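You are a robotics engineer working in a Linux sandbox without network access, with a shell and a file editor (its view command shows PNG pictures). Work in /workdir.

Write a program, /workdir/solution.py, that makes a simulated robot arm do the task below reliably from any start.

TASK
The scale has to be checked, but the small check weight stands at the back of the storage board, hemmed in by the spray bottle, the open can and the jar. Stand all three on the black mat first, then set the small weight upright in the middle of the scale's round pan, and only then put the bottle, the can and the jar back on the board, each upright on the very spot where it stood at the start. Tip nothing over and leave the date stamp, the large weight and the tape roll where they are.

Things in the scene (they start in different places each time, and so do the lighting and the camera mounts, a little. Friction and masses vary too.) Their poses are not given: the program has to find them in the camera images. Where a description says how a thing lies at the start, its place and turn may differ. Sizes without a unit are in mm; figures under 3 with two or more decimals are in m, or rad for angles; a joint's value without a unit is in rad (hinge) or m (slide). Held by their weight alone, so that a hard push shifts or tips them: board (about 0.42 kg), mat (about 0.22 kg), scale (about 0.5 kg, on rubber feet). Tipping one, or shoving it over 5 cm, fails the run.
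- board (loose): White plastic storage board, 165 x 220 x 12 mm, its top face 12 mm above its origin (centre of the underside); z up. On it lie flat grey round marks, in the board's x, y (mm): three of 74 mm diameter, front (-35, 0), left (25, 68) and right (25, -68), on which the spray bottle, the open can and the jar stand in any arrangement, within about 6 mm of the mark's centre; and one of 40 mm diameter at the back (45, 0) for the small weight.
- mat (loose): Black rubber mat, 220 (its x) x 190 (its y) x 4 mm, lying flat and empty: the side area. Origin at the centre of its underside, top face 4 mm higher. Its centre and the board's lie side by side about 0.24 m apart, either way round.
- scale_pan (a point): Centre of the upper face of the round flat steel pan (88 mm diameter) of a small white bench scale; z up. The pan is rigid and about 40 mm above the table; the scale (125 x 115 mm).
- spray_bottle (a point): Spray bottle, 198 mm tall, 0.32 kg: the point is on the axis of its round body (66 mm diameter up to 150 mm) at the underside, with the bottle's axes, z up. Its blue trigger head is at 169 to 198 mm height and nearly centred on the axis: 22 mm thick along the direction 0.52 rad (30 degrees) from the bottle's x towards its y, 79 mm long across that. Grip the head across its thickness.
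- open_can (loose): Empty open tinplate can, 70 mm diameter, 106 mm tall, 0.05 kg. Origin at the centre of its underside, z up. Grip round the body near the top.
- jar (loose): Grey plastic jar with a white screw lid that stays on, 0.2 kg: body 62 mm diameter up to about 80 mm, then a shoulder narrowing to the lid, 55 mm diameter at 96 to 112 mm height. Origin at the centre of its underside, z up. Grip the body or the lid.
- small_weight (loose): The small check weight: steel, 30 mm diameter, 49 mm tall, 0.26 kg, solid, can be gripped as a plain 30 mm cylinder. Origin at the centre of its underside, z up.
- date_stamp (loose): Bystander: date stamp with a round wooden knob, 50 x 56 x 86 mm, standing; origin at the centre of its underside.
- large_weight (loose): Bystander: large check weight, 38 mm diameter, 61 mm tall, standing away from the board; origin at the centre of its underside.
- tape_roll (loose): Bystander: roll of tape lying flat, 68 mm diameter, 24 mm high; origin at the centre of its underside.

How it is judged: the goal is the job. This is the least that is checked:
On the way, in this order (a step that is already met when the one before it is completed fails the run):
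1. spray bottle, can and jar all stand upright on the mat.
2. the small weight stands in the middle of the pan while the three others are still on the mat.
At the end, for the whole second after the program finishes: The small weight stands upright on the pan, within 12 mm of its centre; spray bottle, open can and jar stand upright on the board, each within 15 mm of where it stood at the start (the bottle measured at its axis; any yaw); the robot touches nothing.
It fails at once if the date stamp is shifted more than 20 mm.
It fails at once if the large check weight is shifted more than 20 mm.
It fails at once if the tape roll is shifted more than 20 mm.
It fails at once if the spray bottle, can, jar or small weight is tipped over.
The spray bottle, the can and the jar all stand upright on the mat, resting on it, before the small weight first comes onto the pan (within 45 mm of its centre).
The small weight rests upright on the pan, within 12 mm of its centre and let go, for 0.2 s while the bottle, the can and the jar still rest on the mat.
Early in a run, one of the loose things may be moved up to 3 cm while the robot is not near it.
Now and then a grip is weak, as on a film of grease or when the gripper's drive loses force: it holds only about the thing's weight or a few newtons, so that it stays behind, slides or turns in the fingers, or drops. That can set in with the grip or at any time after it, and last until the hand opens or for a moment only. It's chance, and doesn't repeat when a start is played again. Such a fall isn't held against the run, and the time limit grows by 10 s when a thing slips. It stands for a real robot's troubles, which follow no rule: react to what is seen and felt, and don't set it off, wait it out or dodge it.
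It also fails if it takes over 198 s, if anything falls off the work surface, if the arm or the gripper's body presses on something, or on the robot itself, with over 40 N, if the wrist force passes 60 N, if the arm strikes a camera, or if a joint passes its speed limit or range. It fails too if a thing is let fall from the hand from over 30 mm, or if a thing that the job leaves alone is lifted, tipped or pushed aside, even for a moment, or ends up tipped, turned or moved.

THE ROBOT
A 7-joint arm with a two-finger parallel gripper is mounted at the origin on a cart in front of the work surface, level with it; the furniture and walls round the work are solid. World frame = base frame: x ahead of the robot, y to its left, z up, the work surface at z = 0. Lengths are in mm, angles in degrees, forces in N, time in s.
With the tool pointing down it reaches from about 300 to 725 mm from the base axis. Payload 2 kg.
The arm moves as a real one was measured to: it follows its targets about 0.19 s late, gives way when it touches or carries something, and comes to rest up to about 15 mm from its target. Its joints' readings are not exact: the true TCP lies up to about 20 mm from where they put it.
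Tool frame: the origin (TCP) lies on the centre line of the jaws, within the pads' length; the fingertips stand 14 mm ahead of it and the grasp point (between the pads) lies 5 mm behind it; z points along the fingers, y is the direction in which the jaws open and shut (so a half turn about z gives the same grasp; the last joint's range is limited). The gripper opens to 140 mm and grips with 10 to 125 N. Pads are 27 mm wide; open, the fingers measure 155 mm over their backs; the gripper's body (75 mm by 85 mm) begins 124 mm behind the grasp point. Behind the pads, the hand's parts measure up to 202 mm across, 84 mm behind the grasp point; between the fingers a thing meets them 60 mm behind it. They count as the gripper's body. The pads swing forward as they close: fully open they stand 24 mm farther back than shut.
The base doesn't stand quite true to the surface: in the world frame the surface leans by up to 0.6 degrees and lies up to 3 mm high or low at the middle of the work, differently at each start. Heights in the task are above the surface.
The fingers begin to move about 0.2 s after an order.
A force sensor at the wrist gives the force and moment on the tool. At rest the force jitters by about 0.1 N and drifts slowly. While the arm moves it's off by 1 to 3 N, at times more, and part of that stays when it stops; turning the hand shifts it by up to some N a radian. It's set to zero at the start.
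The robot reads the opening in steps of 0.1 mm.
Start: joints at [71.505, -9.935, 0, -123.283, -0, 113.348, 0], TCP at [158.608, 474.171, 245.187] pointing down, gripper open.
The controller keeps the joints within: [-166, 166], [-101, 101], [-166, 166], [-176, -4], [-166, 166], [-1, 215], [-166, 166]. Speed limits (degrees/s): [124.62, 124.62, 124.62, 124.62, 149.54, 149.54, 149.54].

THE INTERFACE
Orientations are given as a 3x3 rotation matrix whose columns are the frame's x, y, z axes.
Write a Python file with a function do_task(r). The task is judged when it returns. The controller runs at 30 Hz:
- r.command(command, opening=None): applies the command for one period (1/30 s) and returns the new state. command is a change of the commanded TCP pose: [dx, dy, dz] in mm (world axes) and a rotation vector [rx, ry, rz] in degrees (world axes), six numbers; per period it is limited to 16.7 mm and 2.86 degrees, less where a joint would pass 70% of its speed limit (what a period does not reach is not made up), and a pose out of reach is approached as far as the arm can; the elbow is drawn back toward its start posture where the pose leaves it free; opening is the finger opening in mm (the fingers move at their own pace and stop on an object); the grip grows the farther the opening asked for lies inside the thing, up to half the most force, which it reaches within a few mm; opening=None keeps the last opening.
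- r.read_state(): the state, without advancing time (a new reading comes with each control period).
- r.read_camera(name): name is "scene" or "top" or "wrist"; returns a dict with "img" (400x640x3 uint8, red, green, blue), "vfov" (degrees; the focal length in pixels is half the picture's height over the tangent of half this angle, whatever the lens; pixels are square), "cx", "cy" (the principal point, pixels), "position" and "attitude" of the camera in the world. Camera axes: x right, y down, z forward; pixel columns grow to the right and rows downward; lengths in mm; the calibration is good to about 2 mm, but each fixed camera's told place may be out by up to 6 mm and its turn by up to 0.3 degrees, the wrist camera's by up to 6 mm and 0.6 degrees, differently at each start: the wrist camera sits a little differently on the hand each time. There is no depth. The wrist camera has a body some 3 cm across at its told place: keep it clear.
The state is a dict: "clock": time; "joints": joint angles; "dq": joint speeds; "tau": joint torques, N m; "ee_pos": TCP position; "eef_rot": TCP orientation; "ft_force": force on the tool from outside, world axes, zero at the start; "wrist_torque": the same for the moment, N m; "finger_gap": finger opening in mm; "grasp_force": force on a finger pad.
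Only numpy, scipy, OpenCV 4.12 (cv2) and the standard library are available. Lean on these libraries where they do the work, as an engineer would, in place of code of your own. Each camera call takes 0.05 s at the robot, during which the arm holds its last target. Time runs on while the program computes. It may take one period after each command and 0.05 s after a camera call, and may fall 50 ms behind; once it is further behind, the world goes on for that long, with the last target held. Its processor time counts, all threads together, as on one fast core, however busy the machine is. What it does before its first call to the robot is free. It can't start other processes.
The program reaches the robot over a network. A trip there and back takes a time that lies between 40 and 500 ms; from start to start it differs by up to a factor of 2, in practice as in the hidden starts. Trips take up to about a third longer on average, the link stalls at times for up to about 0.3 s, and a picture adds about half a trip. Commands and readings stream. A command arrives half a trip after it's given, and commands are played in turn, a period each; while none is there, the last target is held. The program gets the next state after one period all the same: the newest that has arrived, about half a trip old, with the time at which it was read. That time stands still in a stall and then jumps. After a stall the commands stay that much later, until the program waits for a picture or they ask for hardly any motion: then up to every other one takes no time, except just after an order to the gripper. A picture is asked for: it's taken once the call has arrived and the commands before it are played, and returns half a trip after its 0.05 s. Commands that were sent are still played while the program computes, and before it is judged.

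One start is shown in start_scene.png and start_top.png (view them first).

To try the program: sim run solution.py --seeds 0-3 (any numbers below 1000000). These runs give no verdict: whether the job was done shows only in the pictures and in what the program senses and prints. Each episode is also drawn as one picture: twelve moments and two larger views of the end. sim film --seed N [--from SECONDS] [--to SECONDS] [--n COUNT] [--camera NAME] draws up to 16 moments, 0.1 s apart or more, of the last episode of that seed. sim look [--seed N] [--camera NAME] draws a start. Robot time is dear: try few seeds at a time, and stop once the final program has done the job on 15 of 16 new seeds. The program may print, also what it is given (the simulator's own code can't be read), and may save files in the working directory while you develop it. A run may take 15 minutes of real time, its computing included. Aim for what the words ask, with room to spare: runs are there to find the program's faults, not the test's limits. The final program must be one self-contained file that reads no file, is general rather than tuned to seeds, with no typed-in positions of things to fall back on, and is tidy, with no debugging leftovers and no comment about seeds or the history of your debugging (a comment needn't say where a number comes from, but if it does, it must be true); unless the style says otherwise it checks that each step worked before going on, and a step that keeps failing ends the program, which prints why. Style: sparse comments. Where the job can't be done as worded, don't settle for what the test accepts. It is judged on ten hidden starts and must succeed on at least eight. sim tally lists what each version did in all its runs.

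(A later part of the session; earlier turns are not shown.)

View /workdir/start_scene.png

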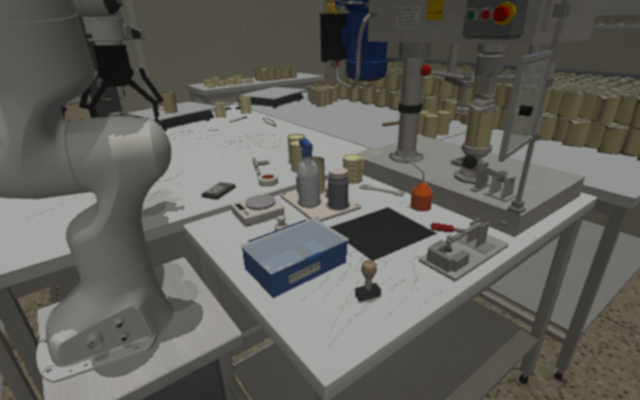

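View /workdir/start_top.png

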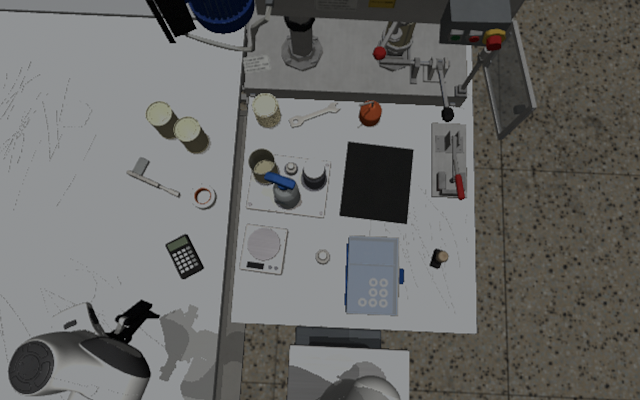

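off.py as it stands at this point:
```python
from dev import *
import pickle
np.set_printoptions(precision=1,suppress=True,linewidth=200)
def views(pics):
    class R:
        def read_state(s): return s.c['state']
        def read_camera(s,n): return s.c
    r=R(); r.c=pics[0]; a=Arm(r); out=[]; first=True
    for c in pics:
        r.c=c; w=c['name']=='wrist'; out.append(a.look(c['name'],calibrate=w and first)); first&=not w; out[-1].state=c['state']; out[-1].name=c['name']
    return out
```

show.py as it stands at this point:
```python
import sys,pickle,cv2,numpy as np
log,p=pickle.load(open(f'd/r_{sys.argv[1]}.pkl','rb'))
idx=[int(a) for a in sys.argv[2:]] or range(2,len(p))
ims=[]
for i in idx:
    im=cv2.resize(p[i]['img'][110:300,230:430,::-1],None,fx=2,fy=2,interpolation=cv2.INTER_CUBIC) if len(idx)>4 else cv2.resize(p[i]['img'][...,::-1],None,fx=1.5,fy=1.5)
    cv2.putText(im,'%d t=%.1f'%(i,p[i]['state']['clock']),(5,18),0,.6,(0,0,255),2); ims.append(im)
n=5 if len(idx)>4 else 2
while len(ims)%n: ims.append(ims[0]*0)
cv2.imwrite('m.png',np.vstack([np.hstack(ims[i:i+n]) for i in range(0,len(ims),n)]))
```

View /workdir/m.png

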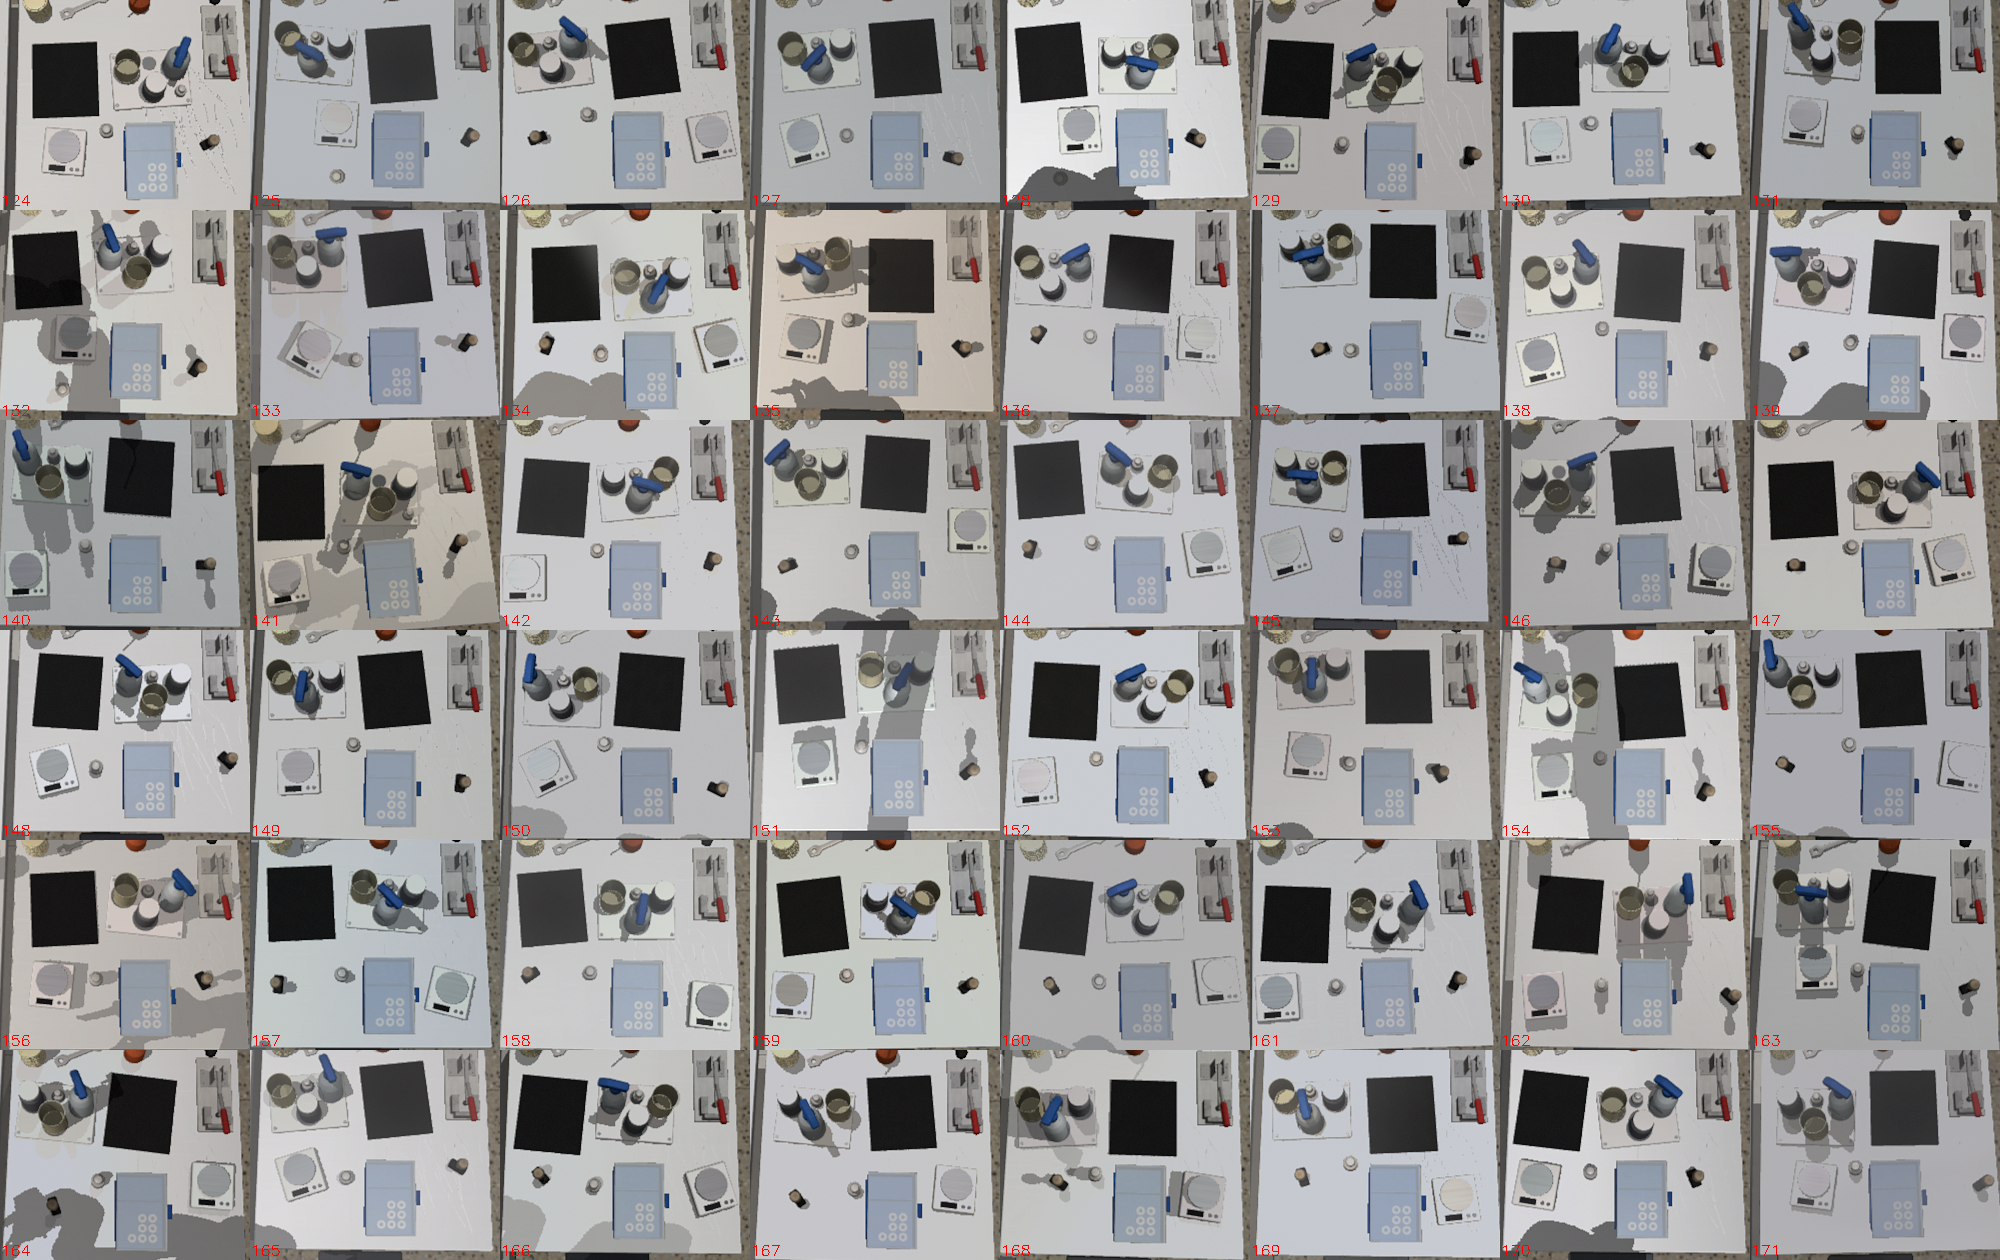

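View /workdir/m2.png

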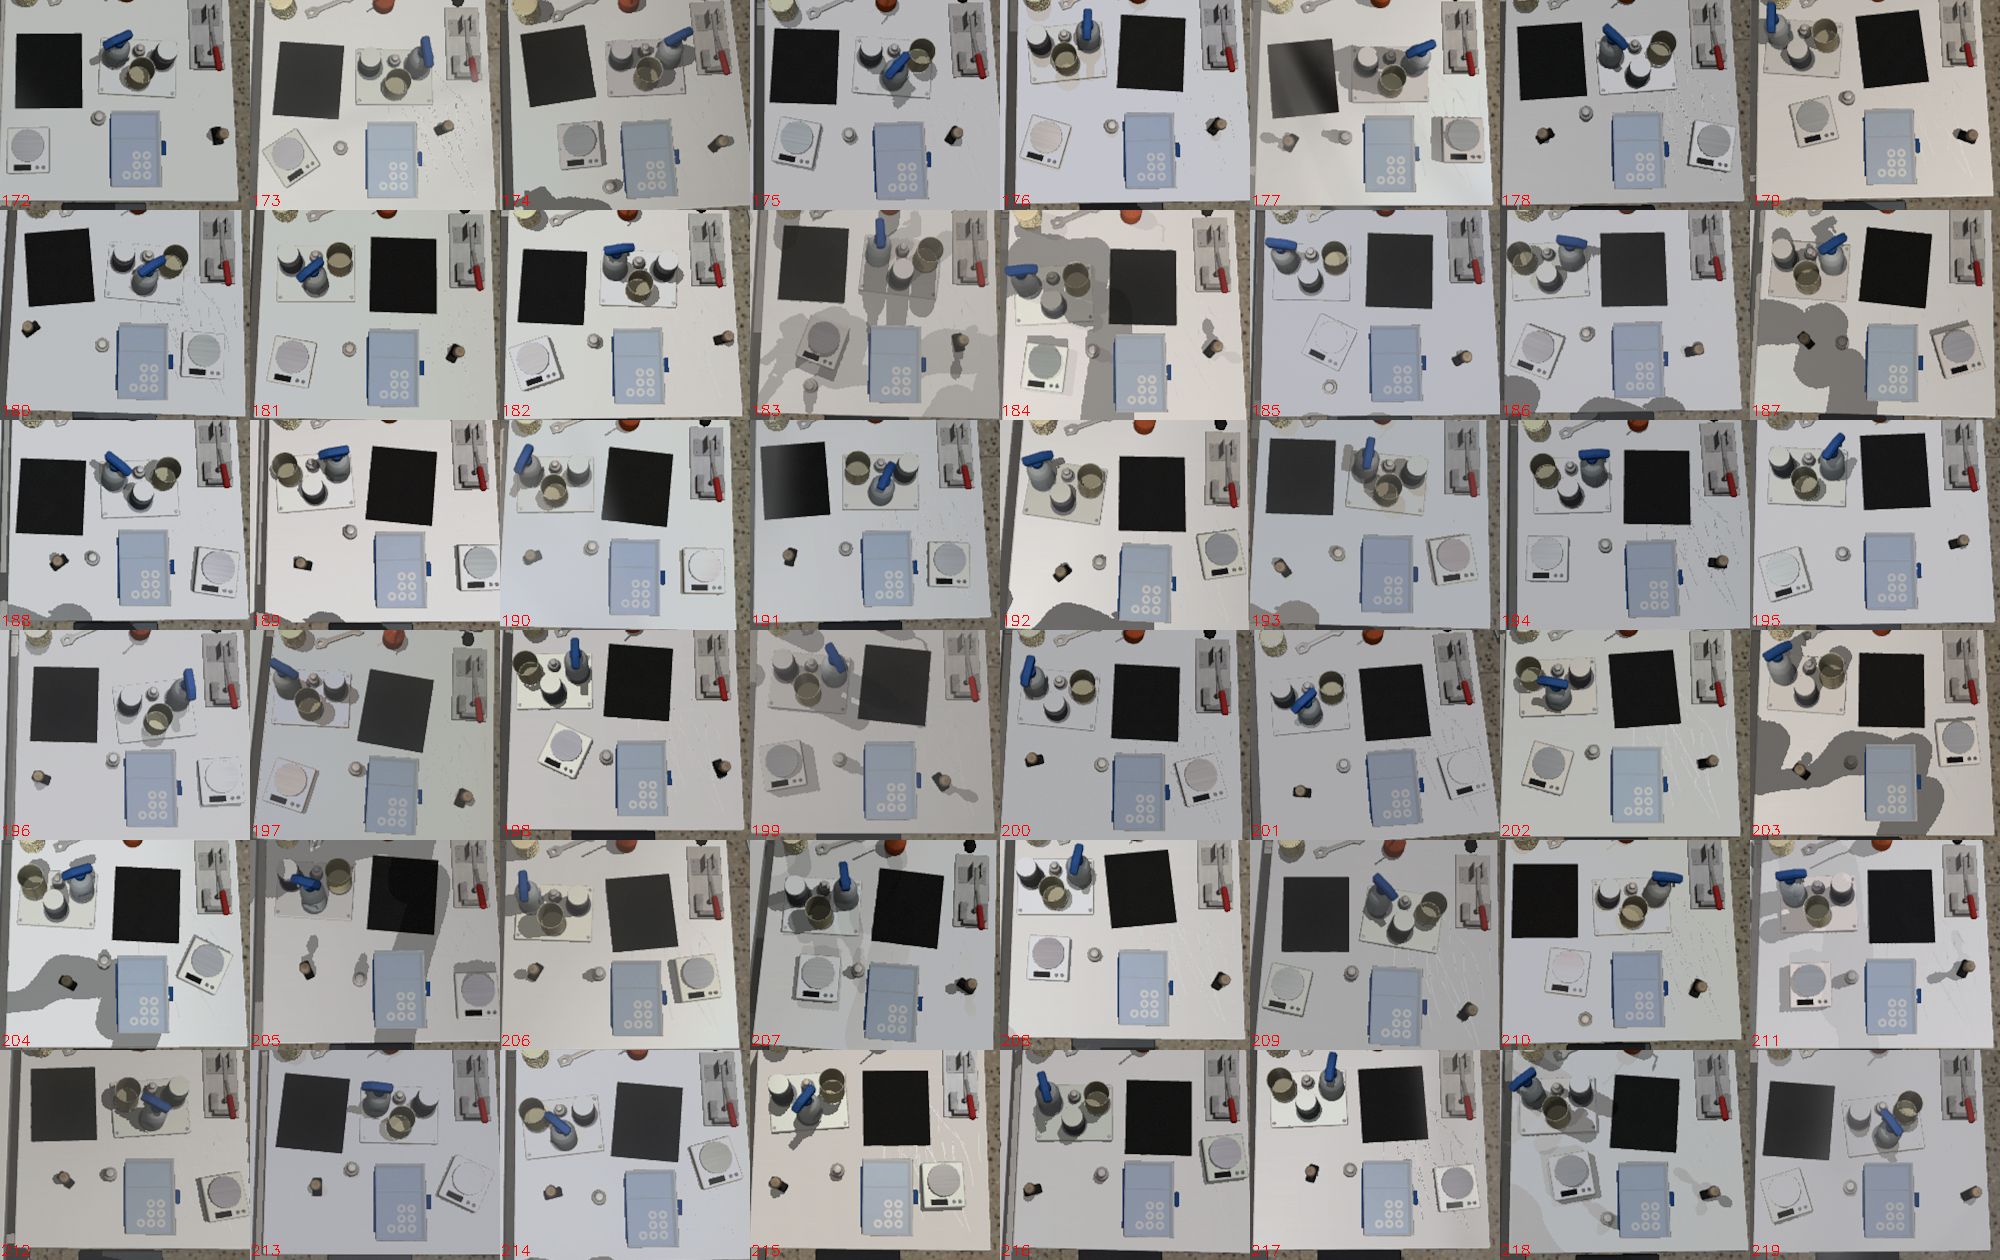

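```bash
cd /workdir; cat > t5.py <<'E'
from off import *
import glob,io,contextlib
def wscore(v,pl):
    return v.match(join(ring(14.6, 34, 36), ring(8.5, 47, 24), foot(v, pl, 15, 24)), pl)
def two(v,pl):
    s=wscore(v,pl);k=s.argmax(); s2=np.where(distance(pl,pl[k])>25,s,-1); return pl[k],s[k],pl[s2.argmax()],s2.max()
def three(v,pl):
    F=[]
    for fn in (find_bottle,find_can,find_jar):
        f=fn(v,pl);F.append(f);g=distance(pl,f.place);pl=pl[(g>60)&(g<180)]
    fr,*bk=sorted([f.place for f in F],key=lambda p:p[0]); l,r=sorted(bk,key=lambda p:-p[1]); yaw=bearing(l-r)-90
    b=np.mean([f.place for f in F],0)-turn(yaw)@[5,0,0]
    pl=b+grid(np.arange(-70,71,2.),np.arange(-96,97,2.),[0])@turn(yaw).T
    pl=pl[np.min([distance(pl,f.place) for f in F],0)>44]
    return F,b,yaw,pl
if __name__=='__main__':
  for f in sorted(glob.glob('d/r_*.pkl')):
    log,p=pickle.load(open(f,'rb'))
    if '73573' in f: continue
    with contextlib.redirect_stdout(io.StringIO()): V=views(p[:4])
    top=V[0]; mat = find_mat(top, grid(np.arange(400, 750, 5), np.arange(-350, 400, 5), [0]), np.arange(-24, 25, 3))
    F,b,yaw,pl=three(top,np.vstack([around(mat.place + [0, 240 * k, BOARD_TOP], 130, 4) for k in (-1, 1)]))
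    a=two(top,pl); o=f'{f} top {((a[0]-b)@turn(yaw))[:2]} {a[1]:.2f} {a[3]:.2f}'
    v=V[2] if b[1]>mat.place[1] else V[3]
    F,b,yaw,pl=three(v,around(b+10*UP,130,3)); a=two(v,pl)
    print(o,f' wrist {((a[0]-b)@turn(yaw))[:2]} {a[1]:.2f} {((a[2]-b)@turn(yaw))[:2]} {a[3]:.2f}')
  c0=pickle.load(open('d/p0.pkl','rb'))['top']
  for s in range(100,220):
    top=View(dict(c0,img=cv2.imread(f'L/top_{s}.png')[...,::-1]))
    mat = find_mat(top, grid(np.arange(400, 750, 5), np.arange(-350, 400, 5), [0]), np.arange(-24, 25, 3))
    F,b,yaw,pl=three(top,np.vstack([around(mat.place + [0, 240 * k, BOARD_TOP], 130, 4) for k in (-1, 1)]))
    a=two(top,pl); q=((a[0]-b)@turn(yaw))[:2]; D=np.sort([distance(F[i].place,F[i-1].place) for i in range(3)])
    places = grid(np.arange(250, 560, 3), np.arange(-380, 380, 3), [0])
    pan = find_pan(top, places[(distance(places, b) > 130) & (distance(places, mat.place) > 140)])
    sh=np.array([x.share*100 for x in [mat,*F,pan]])
    if np.linalg.norm(q-[45,0])>12 or abs(D-[90,90,136]).max()>14 or sh.min()<42 or abs(pan.place[1])<120: print(s,q,round(a[1],2),round(a[3],2),D,sh,pan.place)
E
python3 t5.py
```

```text
d/r_45282.pkl top [-52.  74.] 0.55 0.47  wrist [-48.  70.] 0.64 [48. -4.] 0.42
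d/r_49981.pkl top [46.  2.] 0.30 0.20  wrist [46. -2.] 0.57 [-34. -48.] 0.47
d/r_53344.pkl top [-62.  42.] 0.26 0.26  wrist [52.  4.] 0.41 [ 28. -12.] 0.35
d/r_56535.pkl top [32.  2.] 0.40 0.24  wrist [46. -4.] 0.47 [ 70. -74.] 0.26
d/r_56970.pkl top [44. -0.] 0.34 0.25  wrist [46.  2.] 0.53 [-34. -72.] 0.26
d/r_61068.pkl top [44.  2.] 0.49 0.20  wrist [46.  2.] 0.53 [-66.  66.] 0.29
d/r_67307.pkl top [42.  2.] 0.35 0.23  wrist [44.  2.] 0.56 [-40.  46.] 0.29
d/r_68144.pkl top [46.  4.] 0.48 0.25  wrist [48.  2.] 0.47 [ 58. -28.] 0.34
d/r_71701.pkl top [42.  0.] 0.48 0.18  wrist [42. -4.] 0.51 [56. 26.] 0.29
d/r_83200.pkl top [46. -2.] 0.43 0.16  wrist [48. -4.] 0.58 [-24.  52.] 0.32
d/r_84263.pkl top [42.  2.] 0.35 0.20  wrist [42. -0.] 0.51 [-70.  54.] 0.27
102 [ 34. -12.] 0.36 0.23 [ 88.8  91.7 141.3] [100.   96.7  72.2  80.3  94.4] [375.9 205.5   0. ]
107 [30. -8.] 0.37 0.24 [ 88.6  89.1 138.2] [100.   81.7  66.3  94.4  79.2] [ 409.3 -247.     0. ]
117 [32. -6.] 0.23 0.2 [ 84.6  88.9 133.1] [100.   91.7  72.1  90.3  65.3] [ 366.8 -233.     0. ]
124 [-40. -82.] 0.51 0.44 [ 82.1  92.5 128.4] [100.   91.7  63.9  84.4  90.3] [371.8 176.9   0. ]
125 [46.  0.] 0.46 0.34 [ 91.9  96.  135.9] [100.   88.3  65.3  70.   67. ] [449.  115.7   0. ]
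129 [36. 12.] 0.34 0.21 [ 86.5  89.1 136.7] [100.   96.7  66.7  97.2  93.1] [379.6 275.8   0. ]
131 [32. -0.] 0.42 0.22 [ 81.7  93.5 129.2] [100.   71.7  66.7  88.9  84.7] [456.  202.9   0. ]
137 [52. -8.] 0.42 0.27 [ 83.8 105.  132.2] [100.   71.7  66.7  71.   86.1] [ 492.3 -247.4    0. ]
149 [34. 10.] 0.24 0.2 [ 90.5  93.6 133.9] [100.   95.   65.3  81.5  91.7] [398.6 221.7   0. ]
153 [-32.  48.] 0.32 0.31 [ 87.6  93.1 130.5] [100.   75.   78.   72.5  81.9] [442.6 195.7   0. ]
157 [28. 14.] 0.3 0.25 [ 86.   88.9 135.1] [100.   93.3  79.2  94.4  93.1] [ 369.2 -193.     0. ]
162 [30. 10.] 0.38 0.21 [ 88.2  89.9 133.1] [100.   90.   90.3  87.7  73.6] [358.9 233.7   0. ]
163 [48. 28.] 0.33 0.24 [ 87.4  89.1 138.2] [100.   70.   71.   98.2  66.7] [436.4 174.4   0. ]
168 [32. -6.] 0.34 0.25 [ 85.   89.6 134.6] [83.8 96.7 91.1 74.7 76.4] [ 384.1 -199.5    0. ]
181 [ 22. -10.] 0.26 0.25 [ 90.5  92.9 134.2] [100.   95.   63.9  74.   91.7] [370.7 236.    0. ]
183 [28.  2.] 0.3 0.18 [ 91.8  95.6 138.4] [98.8 93.3 98.6 97.2 70.8] [423.7 152.    0. ]
201 [ 22. -10.] 0.27 0.18 [ 84.8  90.7 132.7] [51.2 98.3 63.9 63.8 65.8] [ 399.  -229.7    0. ]
211 [-34.  94.] 0.38 0.32 [ 87.7  92.6 124.1] [100.   93.3  63.9  98.6  73.6] [388.7 190.2   0. ]
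215 [28. -8.] 0.27 0.27 [ 95.7  99.2 140.8] [98.8 80.  87.5 97.2 90.3] [ 416.1 -171.2    0. ]
219 [10. 22.] 0.3 0.26 [ 87.8  89.6 132.1] [100.   89.9  65.3  76.7  77.5] [391.9 258.5   0. ]
```

```bash
cd /workdir; awk '/^seed 6: /,/^seed 11: /' o2.txt | grep -E "^seed|result|shifts|CHECK|down" | awk '!/result/ || !(/[0-9][0-9][0-9]\./)' | cut -c1-150
cat > t6.py <<'E'
from t5 import *
import re
txt=open('o1.txt').read()+open('o2.txt').read(); ims=[]
for blk in txt.split('\nseed ')[0:]:
    m=re.search(r'TAG (\d+)',blk)
    if not m: continue
    log,p=pickle.load(open(f'd/r_{m[1]}.pkl','rb'))
    with contextlib.redirect_stdout(io.StringIO()): V=views(p)
    for a,t in re.findall(r'see small weight \[(.*?)\].* ([\d.]+)\n',blk):
        q=np.array(a.split(),float); v=min(V,key=lambda v:abs(v.state['clock']-float(t)))
        r=two(v,around(q,70,2)); print(m[1],r[0]-q,round(r[1],2),r[2]-q,round(r[3],2))
    if m[1] in('67307','53344','56535'):
        for w,h in ((v,50),(V[-1],24)):
            u=w.project(q-([0,0,10] if h==24 else 0)).astype(int); ims.append(cv2.resize(w.rgb[u[1]-h:u[1]+h,u[0]-h:u[0]+h,::-1],(330,330),interpolation=cv2.INTER_CUBIC))
cv2.imwrite('m.png',np.hstack(ims)*1.3)
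E
python3 t6.py
```

View /workdir/m.png

```text
seed 6: ran (129.32 s, 2.26 s of it while the program computed)
      down jar [0.3 1.3 0.5] 6.0 17.5
      result jar [1.9 7.7 0. ]
      down can [ 0.8 -1.1 -0.9] 7.1 31.0
      result can [7.4 1.8 0. ]
      down spray bottle [-0.7  3.1 -1. ] 8.7 46.6
      result spray bottle [-1.7 20.9  0. ]
      down spray bottle [-1.   2.5 -0.2] 9.0 55.9
      result spray bottle [5.2 0.5 0. ]
    shifts [array([ 9.4, -8.7, 11.1]), array([10.2, -5. , 11.1]), array([ 7.9, -6.1, 11.1])]
      down small weight [ 0.2 -0.1 -0.2] 9.6 71.5
      result small weight [ 0.5 -1.   0. ]
      down spray bottle [ 1.3 -2.4  0.8] 7.2 87.8
      result spray bottle [ 2.2 -1.   0. ]
      down can [-0.  -1.5  0. ] 5.8 102.3
      result can [0.6 1.5 0. ]
      down jar [-1.2  0.9  0.9] 8.4 115.9
      result jar [-5.9 -2.8  0. ]
      result can [0.7 2.  0. ]
      result spray bottle [ 3.1 -2.1  0. ]
    CHECK T=125 [(5.0, 1.0), (1.4, 0.64), (6.4, 0.64)] weight 8.3 0.88
seed 7: ran (145.84 s, 2.23 s of it while the program computed)
      down can [-2.4  1.6  2.3] 6.1 16.5
      result can [ 1.7 -8.7  0. ]
      down spray bottle [-4.1  0.4  3. ] 12.4 30.4
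      result spray bottle [ -8.9 -14.1  -0. ]
      down spray bottle [-3.4 -2.3  0.3] 9.8 39.2
      result spray bottle [-3.1 -3.9 -0. ]
      down jar [-5.8  0.   2.8] 8.7 52.4
      result jar [-8.  -2.3  0. ]
    shifts [array([ 3.3, -7.6, 14.4]), array([ 5.7, -9.4, 14.4]), array([  2.4, -10.5,  14.4])]
      down small weight [ 1.7 -1.3 -4.7] 7.7 69.6
      result small weight [-0.7 -6.9  0. ]
      down small weight [-0.4  1.1 -0. ] 9.6 80.2
      result small weight [ 0.4 -0.2  0. ]
      down jar [-2.  -0.4 -0.4] 6.3 95.2
      result jar [-5.8  4.7  0. ]
      down spray bottle [ 0.1 -0.3 -2.5] 8.0 109.2
      result spray bottle [2.6 1.8 0. ]
      down can [-2.5  0.2 -2.3] 3.9 123.2
      result can [-6.   5.7  0. ]
      down can [ 0.8  0.8 -0.5] 5.3 133.9
      result can [1.6 0.7 0. ]
      result spray bottle [1.9 3.  0. ]
      result jar [-5.2  6.   0. ]
    CHECK T=140 [(5.7, 0.72), (1.5, 0.65), (7.9, 0.79)] weight 4.5 0.63
seed 8: ran (117.64 s, 2.15 s of it while the program computed)
      down can [0.3 2.2 0.4] 5.8 16.9
      result can [4.2 8.3 0. ]
      down spray bottle [-0.   4.2  0.1] 9.5 30.4
      result spray bottle [ 3.6 10.2 -0. ]
      down jar [-2.5 -2.8  0.7] 7.1 43.8
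      result jar [-3.7  7.6  0. ]
    shifts [array([ 9. , -1.4,  9.8]), array([10.4, -4.7,  9.8]), array([11.9, -2.4,  9.8])]
      down small weight [ 2.5 -0.1 -1. ] 8.3 62.6
      result small weight [1.7 1.  0. ]
      down jar [-2.5 -2.5  1.8] 7.2 77.4
      result jar [-3.5 -6.5  0. ]
      down spray bottle [ 1.2 -1.4 -0.5] 9.8 92.5
      result spray bottle [-1.3  1.2  0. ]
      down can [-1.5 -1.7 -1.8] 3.8 106.3
      result can [-1.8 -4.4  0. ]
      result spray bottle [-2.   1.5  0. ]
      result jar [-3.6 -7.3  0. ]
    CHECK T=113 [(3.9, 0.73), (4.8, 0.69), (7.4, 0.84)] weight 5.9 0.8
seed 9: ran (132.2 s, 1.95 s of it while the program computed)
      down can [-2.5  1.1 -0.3] 5.1 16.6
      result can [ -2.5 -10.3   0. ]
      down jar [-1.1 -1.3 -0.8] 9.9 29.8
      result jar [-2.5 -8.6  0. ]
      down spray bottle [-4.9 -0.9 -1.3] 9.5 43.6
      result spray bottle [-8.   1.5  0. ]
    shifts [array([ -2. , -12.4,   7.6]), array([  1.8, -11. ,   7.6]), array([  0.9, -10. ,   7.6])]
      down small weight [-0.5 -1.6 -1.3] 8.4 62.0
      result small weight [ 1.8 -3.5  0. ]
      down spray bottle [1.6 3.1 1.2] 7.9 79.6
      result spray bottle [8.6 9.4 0. ]
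      down spray bottle [-1.5  1.9 -0.1] 9.5 89.2
      result spray bottle [-2.1 -1.8  0. ]
      down jar [-0.9  1.1  1.3] 8.2 103.9
      result jar [-0.7 -0.9  0. ]
      down can [-0.9  0.3  0.4] 5.7 119.1
      result can [-3.5  5.1  0. ]
      result jar [-0.3 -0.8  0. ]
      result spray bottle [-2.5 -2.2  0. ]
    CHECK T=127 [(4.8, 0.92), (6.0, 0.75), (0.9, 0.8)] weight 5.7 0.83
seed 10: ran (134.58 s, 2.25 s of it while the program computed)
      down can [ 0.8  1.9 -0.9] 5.9 17.6
      result can [2.  8.6 0. ]
      down spray bottle [-2.3 -2.1 -1.5] 8.9 31.0
      result spray bottle [ 2.4  7.4 -0. ]
      down jar [-2.5  1.2 -2.3] 9.4 44.8
      result jar [2.  2.2 0. ]
    shifts [array([11.6, -9. , 10.4]), array([ 9.3, -9. , 10.4]), array([ 9.8, -7.9, 10.4])]
      down small weight [ 0.3 -0.5 -0.4] 9.0 61.7
      result small weight [ 1.  -2.6  0. ]
      down jar [-3.1 -3.4  3. ] 7.4 84.6
      result jar [-6.1 -6.9  0. ]
      down jar [-0.3 -1.   0.1] 6.3 95.7
      result jar [-0.   2.5  0. ]
      down spray bottle [-0.3 -2.1  1.3] 11.2 109.5
      result spray bottle [-0.4 -2.9  0. ]
      down can [0.2 0.7 1. ] 6.3 122.5
      result can [-2.7 -3.9  0. ]
      result spray bottle [ 0.  -3.1  0. ]
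      result jar [1.3 1.6 0. ]
    CHECK T=130 [(3.1, 0.97), (4.9, 0.69), (1.9, 0.69)] weight 3.2 0.73
seed 11: stopped at 97.44 s: the arm or the gripper's body pressed on something with over 40 N (gripper body/arm wrist3 on can_seamer_c11) (97.44 s, 1
84263 [0. 0. 0.] 0.55 [22. 50.  0.] 0.3
84263 [0. 0. 0.] 0.5 [-68. -26.   0.] 0.27
56970 [2. 0. 0.] 0.61 [18. 28.  0.] 0.27
56970 [2. 0. 0.] 0.61 [-60. -34.   0.] 0.3
61068 [0. 0. 0.] 0.52 [ 70. -44.   0.] 0.33
61068 [0. 0. 0.] 0.44 [-38. -46.   0.] 0.31
83200 [0. 0. 0.] 0.64 [-46. -70.   0.] 0.31
83200 [0. 0. 0.] 0.61 [  6. -66.   0.] 0.3
49981 [2. 0. 0.] 0.68 [ 12. -30.   0.] 0.25
49981 [0. 0. 0.] 0.61 [ 16. -62.   0.] 0.28
67307 [2. 0. 0.] 0.58 [16. 28.  0.] 0.25
67307 [2. 0. 0.] 0.59 [-16.  26.   0.] 0.27
68144 [0. 0. 0.] 0.63 [-60.  -8.   0.] 0.26
68144 [2. 0. 0.] 0.42 [ 56. -12.   0.] 0.28
68144 [2. 0. 0.] 0.46 [ 54. -12.   0.] 0.28
53344 [ 0. -2.  0.] 0.63 [ -4. -70.   0.] 0.27
53344 [0. 0. 0.] 0.62 [ 36. -44.   0.] 0.29
56535 [0. 0. 0.] 0.62 [-18. -46.   0.] 0.27
56535 [0. 2. 0.] 0.6 [-60. -18.   0.] 0.26
71701 [0. 0. 0.] 0.56 [16. 28.  0.] 0.25
71701 [2. 0. 0.] 0.57 [-66. -20.   0.] 0.27
45282 [0. 0. 0.] 0.42 [ 2. 64.  0.] 0.32
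[ WARN:0@8.791] global loadsave.cpp:1063 imwrite_ Unsupported depth image for selected encoder is fallbacked to CV_8U.
```

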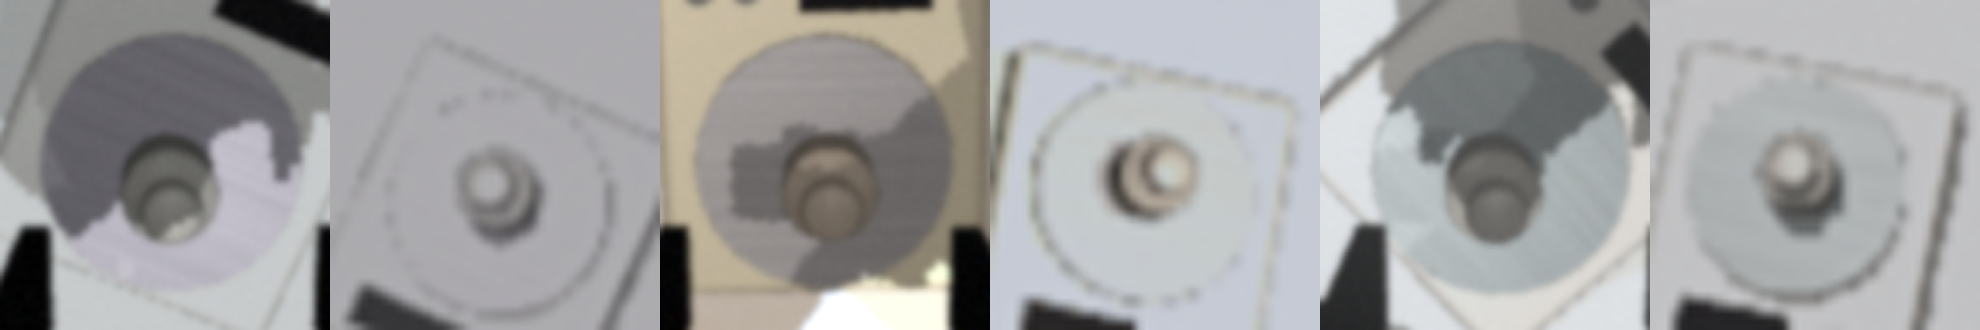

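```bash
cd /workdir; awk '/^seed 9: /,/^seed 10: /' o2.txt | grep -v "  mat " | sed -n '38,112p' | cut -c1-130; awk '/^seed 6: /,/^seed 7: /' o2.txt | grep -A12 -E "result spray bottle \[ *-?[0-9.]+ +[0-9]{3}" | head -30 | cut -c1-130; python3 show.py 56535
```

View /workdir/m.png

```text
      lifted [6.1 2.6 0.7] [-0.5  0.2 -2.3]
      trim [ 4.3 -1.8  2.3] [ 5.4 -1.4  7.2] 42.1
      down spray bottle [-4.9 -0.9 -1.3] 9.5 43.6
      see spray bottle [599.7 143.8  11.6] moved [ 0.6 -0.7  0. ] 92 0.75 46.0
      result spray bottle [-8.   1.5  0. ]
    shifts [array([ -2. , -12.4,   7.6]), array([  1.8, -11. ,   7.6]), array([  0.9, -10. ,   7.6])]
      yaws 52.5 37.5 28.0
      see small weight [651.2 -72.   19.6] moved [ 2.2 -2.5  0. ] 0 0.72 49.7
      result small weight [ 258.8 -263.   -28. ]
      yaws 52.5 37.5 28.0
      trim [-0.5 -2.9  0.1] [ 1.  -3.1  1.1] 51.4
      grip 27.336 63.000969691202044 [-0.3  0.1  1.6]
      lifted [ 2.6 -1.1  0.1] [-0.3 -0.2 -3. ]
      pan [396.1 198.2   7.6] [3.7 7.2 0. ] 0.85
      trim [-2.1  3.4  0.6] [4.3 2.6 4.2] 58.9
      trim [ 1.2 -3.7  0.6] [3.6 1.9 4.2] 59.7
      trim [-1.3  0.9  0.4] [ 3.6 -1.   4. ] 60.5
      down small weight [-0.5 -1.6 -1.3] 8.4 62.0
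      see small weight [398.2 194.8  47.6] moved [ 2.6 -1.8  0. ] 0 0.57 64.5
      pan [396.4 198.3   7.6] [0.3 0.1 0. ] 0.89
      result small weight [ 1.8 -3.5  0. ]
      see spray bottle [600.2 143.4  11.6] moved [ 0.5 -0.4  0. ] 94 0.75 68.0
      result spray bottle [-33.4 287.1  -8. ]
      trim [ 1.8 -3.3  0.7] [ 3.2 -3.   1.7] 69.7
      trim [ 0.9 -0.   0.7] [ 3.8 -2.5  1.7] 70.4
      grip 18.759999999999998 64.39479003656743 [-0.5  0.1  0.4]
      lifted [2.5 2.1 0.8] [-0.7  0.1 -3.1]
      trim [ 3.2 -0.8  2.2] [5.2 0.3 7.1] 75.8
      trim [ 2.2 -3.4  2.4] [ 7.4 -1.7  7.3] 76.5
      trim [ 2.2 -2.8  2.6] [ 9.4 -3.1  7.5] 77.3
      trim [ 0.3 -2.   3.1] [ 9.7 -4.2  8.1] 78.1
      down spray bottle [1.6 3.1 1.2] 7.9 79.6
      see spray bottle [ 642.3 -134.4   19.6] moved [7.  6.2 0. ] 92 0.6 81.7
      result spray bottle [8.6 9.4 0. ]
      trim [-0.2 -1.7  0.9] [ 1.3 -2.   1.9] 83.3
      grip 18.894000000000002 63.92775889020413 [-1.1  0.1 -0.2]
      lifted [ 4.9 -0.9  0.7] [-0.8 -0.1 -3. ]
      trim [-1.6 -9.7  2.8] [ 1.3 -4.2  7.6] 86.8
      trim [-0.2 -1.8  2.7] [ 1.4 -4.6  7.6] 87.6
      down spray bottle [-1.5  1.9 -0.1] 9.5 89.2
      see spray bottle [ 631.5 -145.5   19.6] moved [-0.6 -3.7  0. ] 91 0.77 91.2
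      result spray bottle [-2.1 -1.8  0. ]
      yaws 0.0 -45.0 32.0
      see jar [534.8 223.5  11.6] moved [ 0.  -0.4  0. ] 0 0.88 94.0
      result jar [-36.2 293.2  -8. ]
      yaws 0.0 -45.0 32.0
      trim [ 1.2 -2.3 -0.2] [ 2.6 -1.8  0.8] 95.6
      grip 51.188 63.98284524679184 [-0.8 -0.2  0.1]
      lifted [ 5.7  0.7 -0.9] [-0.7 -0.2 -2.8]
      trim [3.4 3.4 3.8] [7.5 4.6 6.3] 100.8
      trim [ 2.1 -1.9  4. ] [9.3 2.8 6.5] 101.7
      trim [ 1.  -1.   3.6] [10.1  2.4  6. ] 102.4
      down jar [-0.9  1.1  1.3] 8.2 103.9
      see jar [570.2 -70.7  19.6] moved [ 0.2 -2.   0. ] 0 0.81 106.1
      result jar [-0.7 -0.9  0. ]
      yaws 0.0 45.0 35.0
      see can [645.7 231.1  11.6] moved [ 0.1 -0.1  0. ] 0 0.78 108.9
      result can [ 23.1 232.3  -8. ]
      yaws 0.0 45.0 35.0
      trim [-1.   2.9  0.5] [0.4 3.4 1.5] 110.5
      trim [-0.6  1.2  0.7] [-0.3  5.   1.7] 111.3
      grip 66.86600000000001 63.61928014850116 [-0.2  0.4 -1.1]
      lifted [ 6.3 -1.5  0.3] [-0.5 -0.2 -0.9]
      trim [-4.3  3.7  2.7] [0.4 5.5 1.9] 116.3
      trim [-2.9  1.3  5.2] [-2.5  6.8  4.3] 117.1
      trim [-1.9  0.4  6.8] [-4.   7.   5.9] 117.9
      down can [-0.9  0.3  0.4] 5.7 119.1
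      see can [619.1   3.8  19.6] moved [-2.6  4.8  0. ] 0 0.78 121.1
      result can [-3.5  5.1  0. ]
      yaws -82.5 -82.5 18.0
      see jar [570.6 -70.6  19.6] moved [0.4 0.1 0. ] 0 0.71 124.9
      result jar [-0.3 -0.8  0. ]
      see spray bottle [ 631.1 -145.9   19.6] moved [-0.4 -0.4  0. ] 92 0.8 126.7
      result spray bottle [-2.5 -2.2  0. ]
    done
      result spray bottle [ 31.2 272.8   8. ]
      trim [-1.6  3.   0.8] [-0.2  3.5  1.8] 37.7
      trim [-1.2  1.2  1. ] [-1.5  5.   2. ] 38.5
      grip 18.894000000000002 64.49556505807777 [0.3 0.1 0.1]
      lifted [ 3.8 -4.6 -0.5] [ 0.3 -0.2 -3.3]
      trim [2.  6.  3.3] [3.7 4.8 8.3] 44.3
      trim [ 0.5 -1.   3.7] [4.3 3.9 8.7] 45.1
      down spray bottle [-0.7  3.1 -1. ] 8.7 46.6
      see spray bottle [612.8 -39.5  15.1] moved [-3.2 12.2  0. ] 169 0.77 49.0
      result spray bottle [-1.7 20.9  0. ]
      trim [-0.6  2.9  0. ] [0.9 2.8 1. ] 50.7
      grip 18.626 64.38175870398481 [ 0.2 -0.1 -0.2]
      lifted [ 4.2 -4.  -1. ] [ 0.2 -0.2 -3.5]
```

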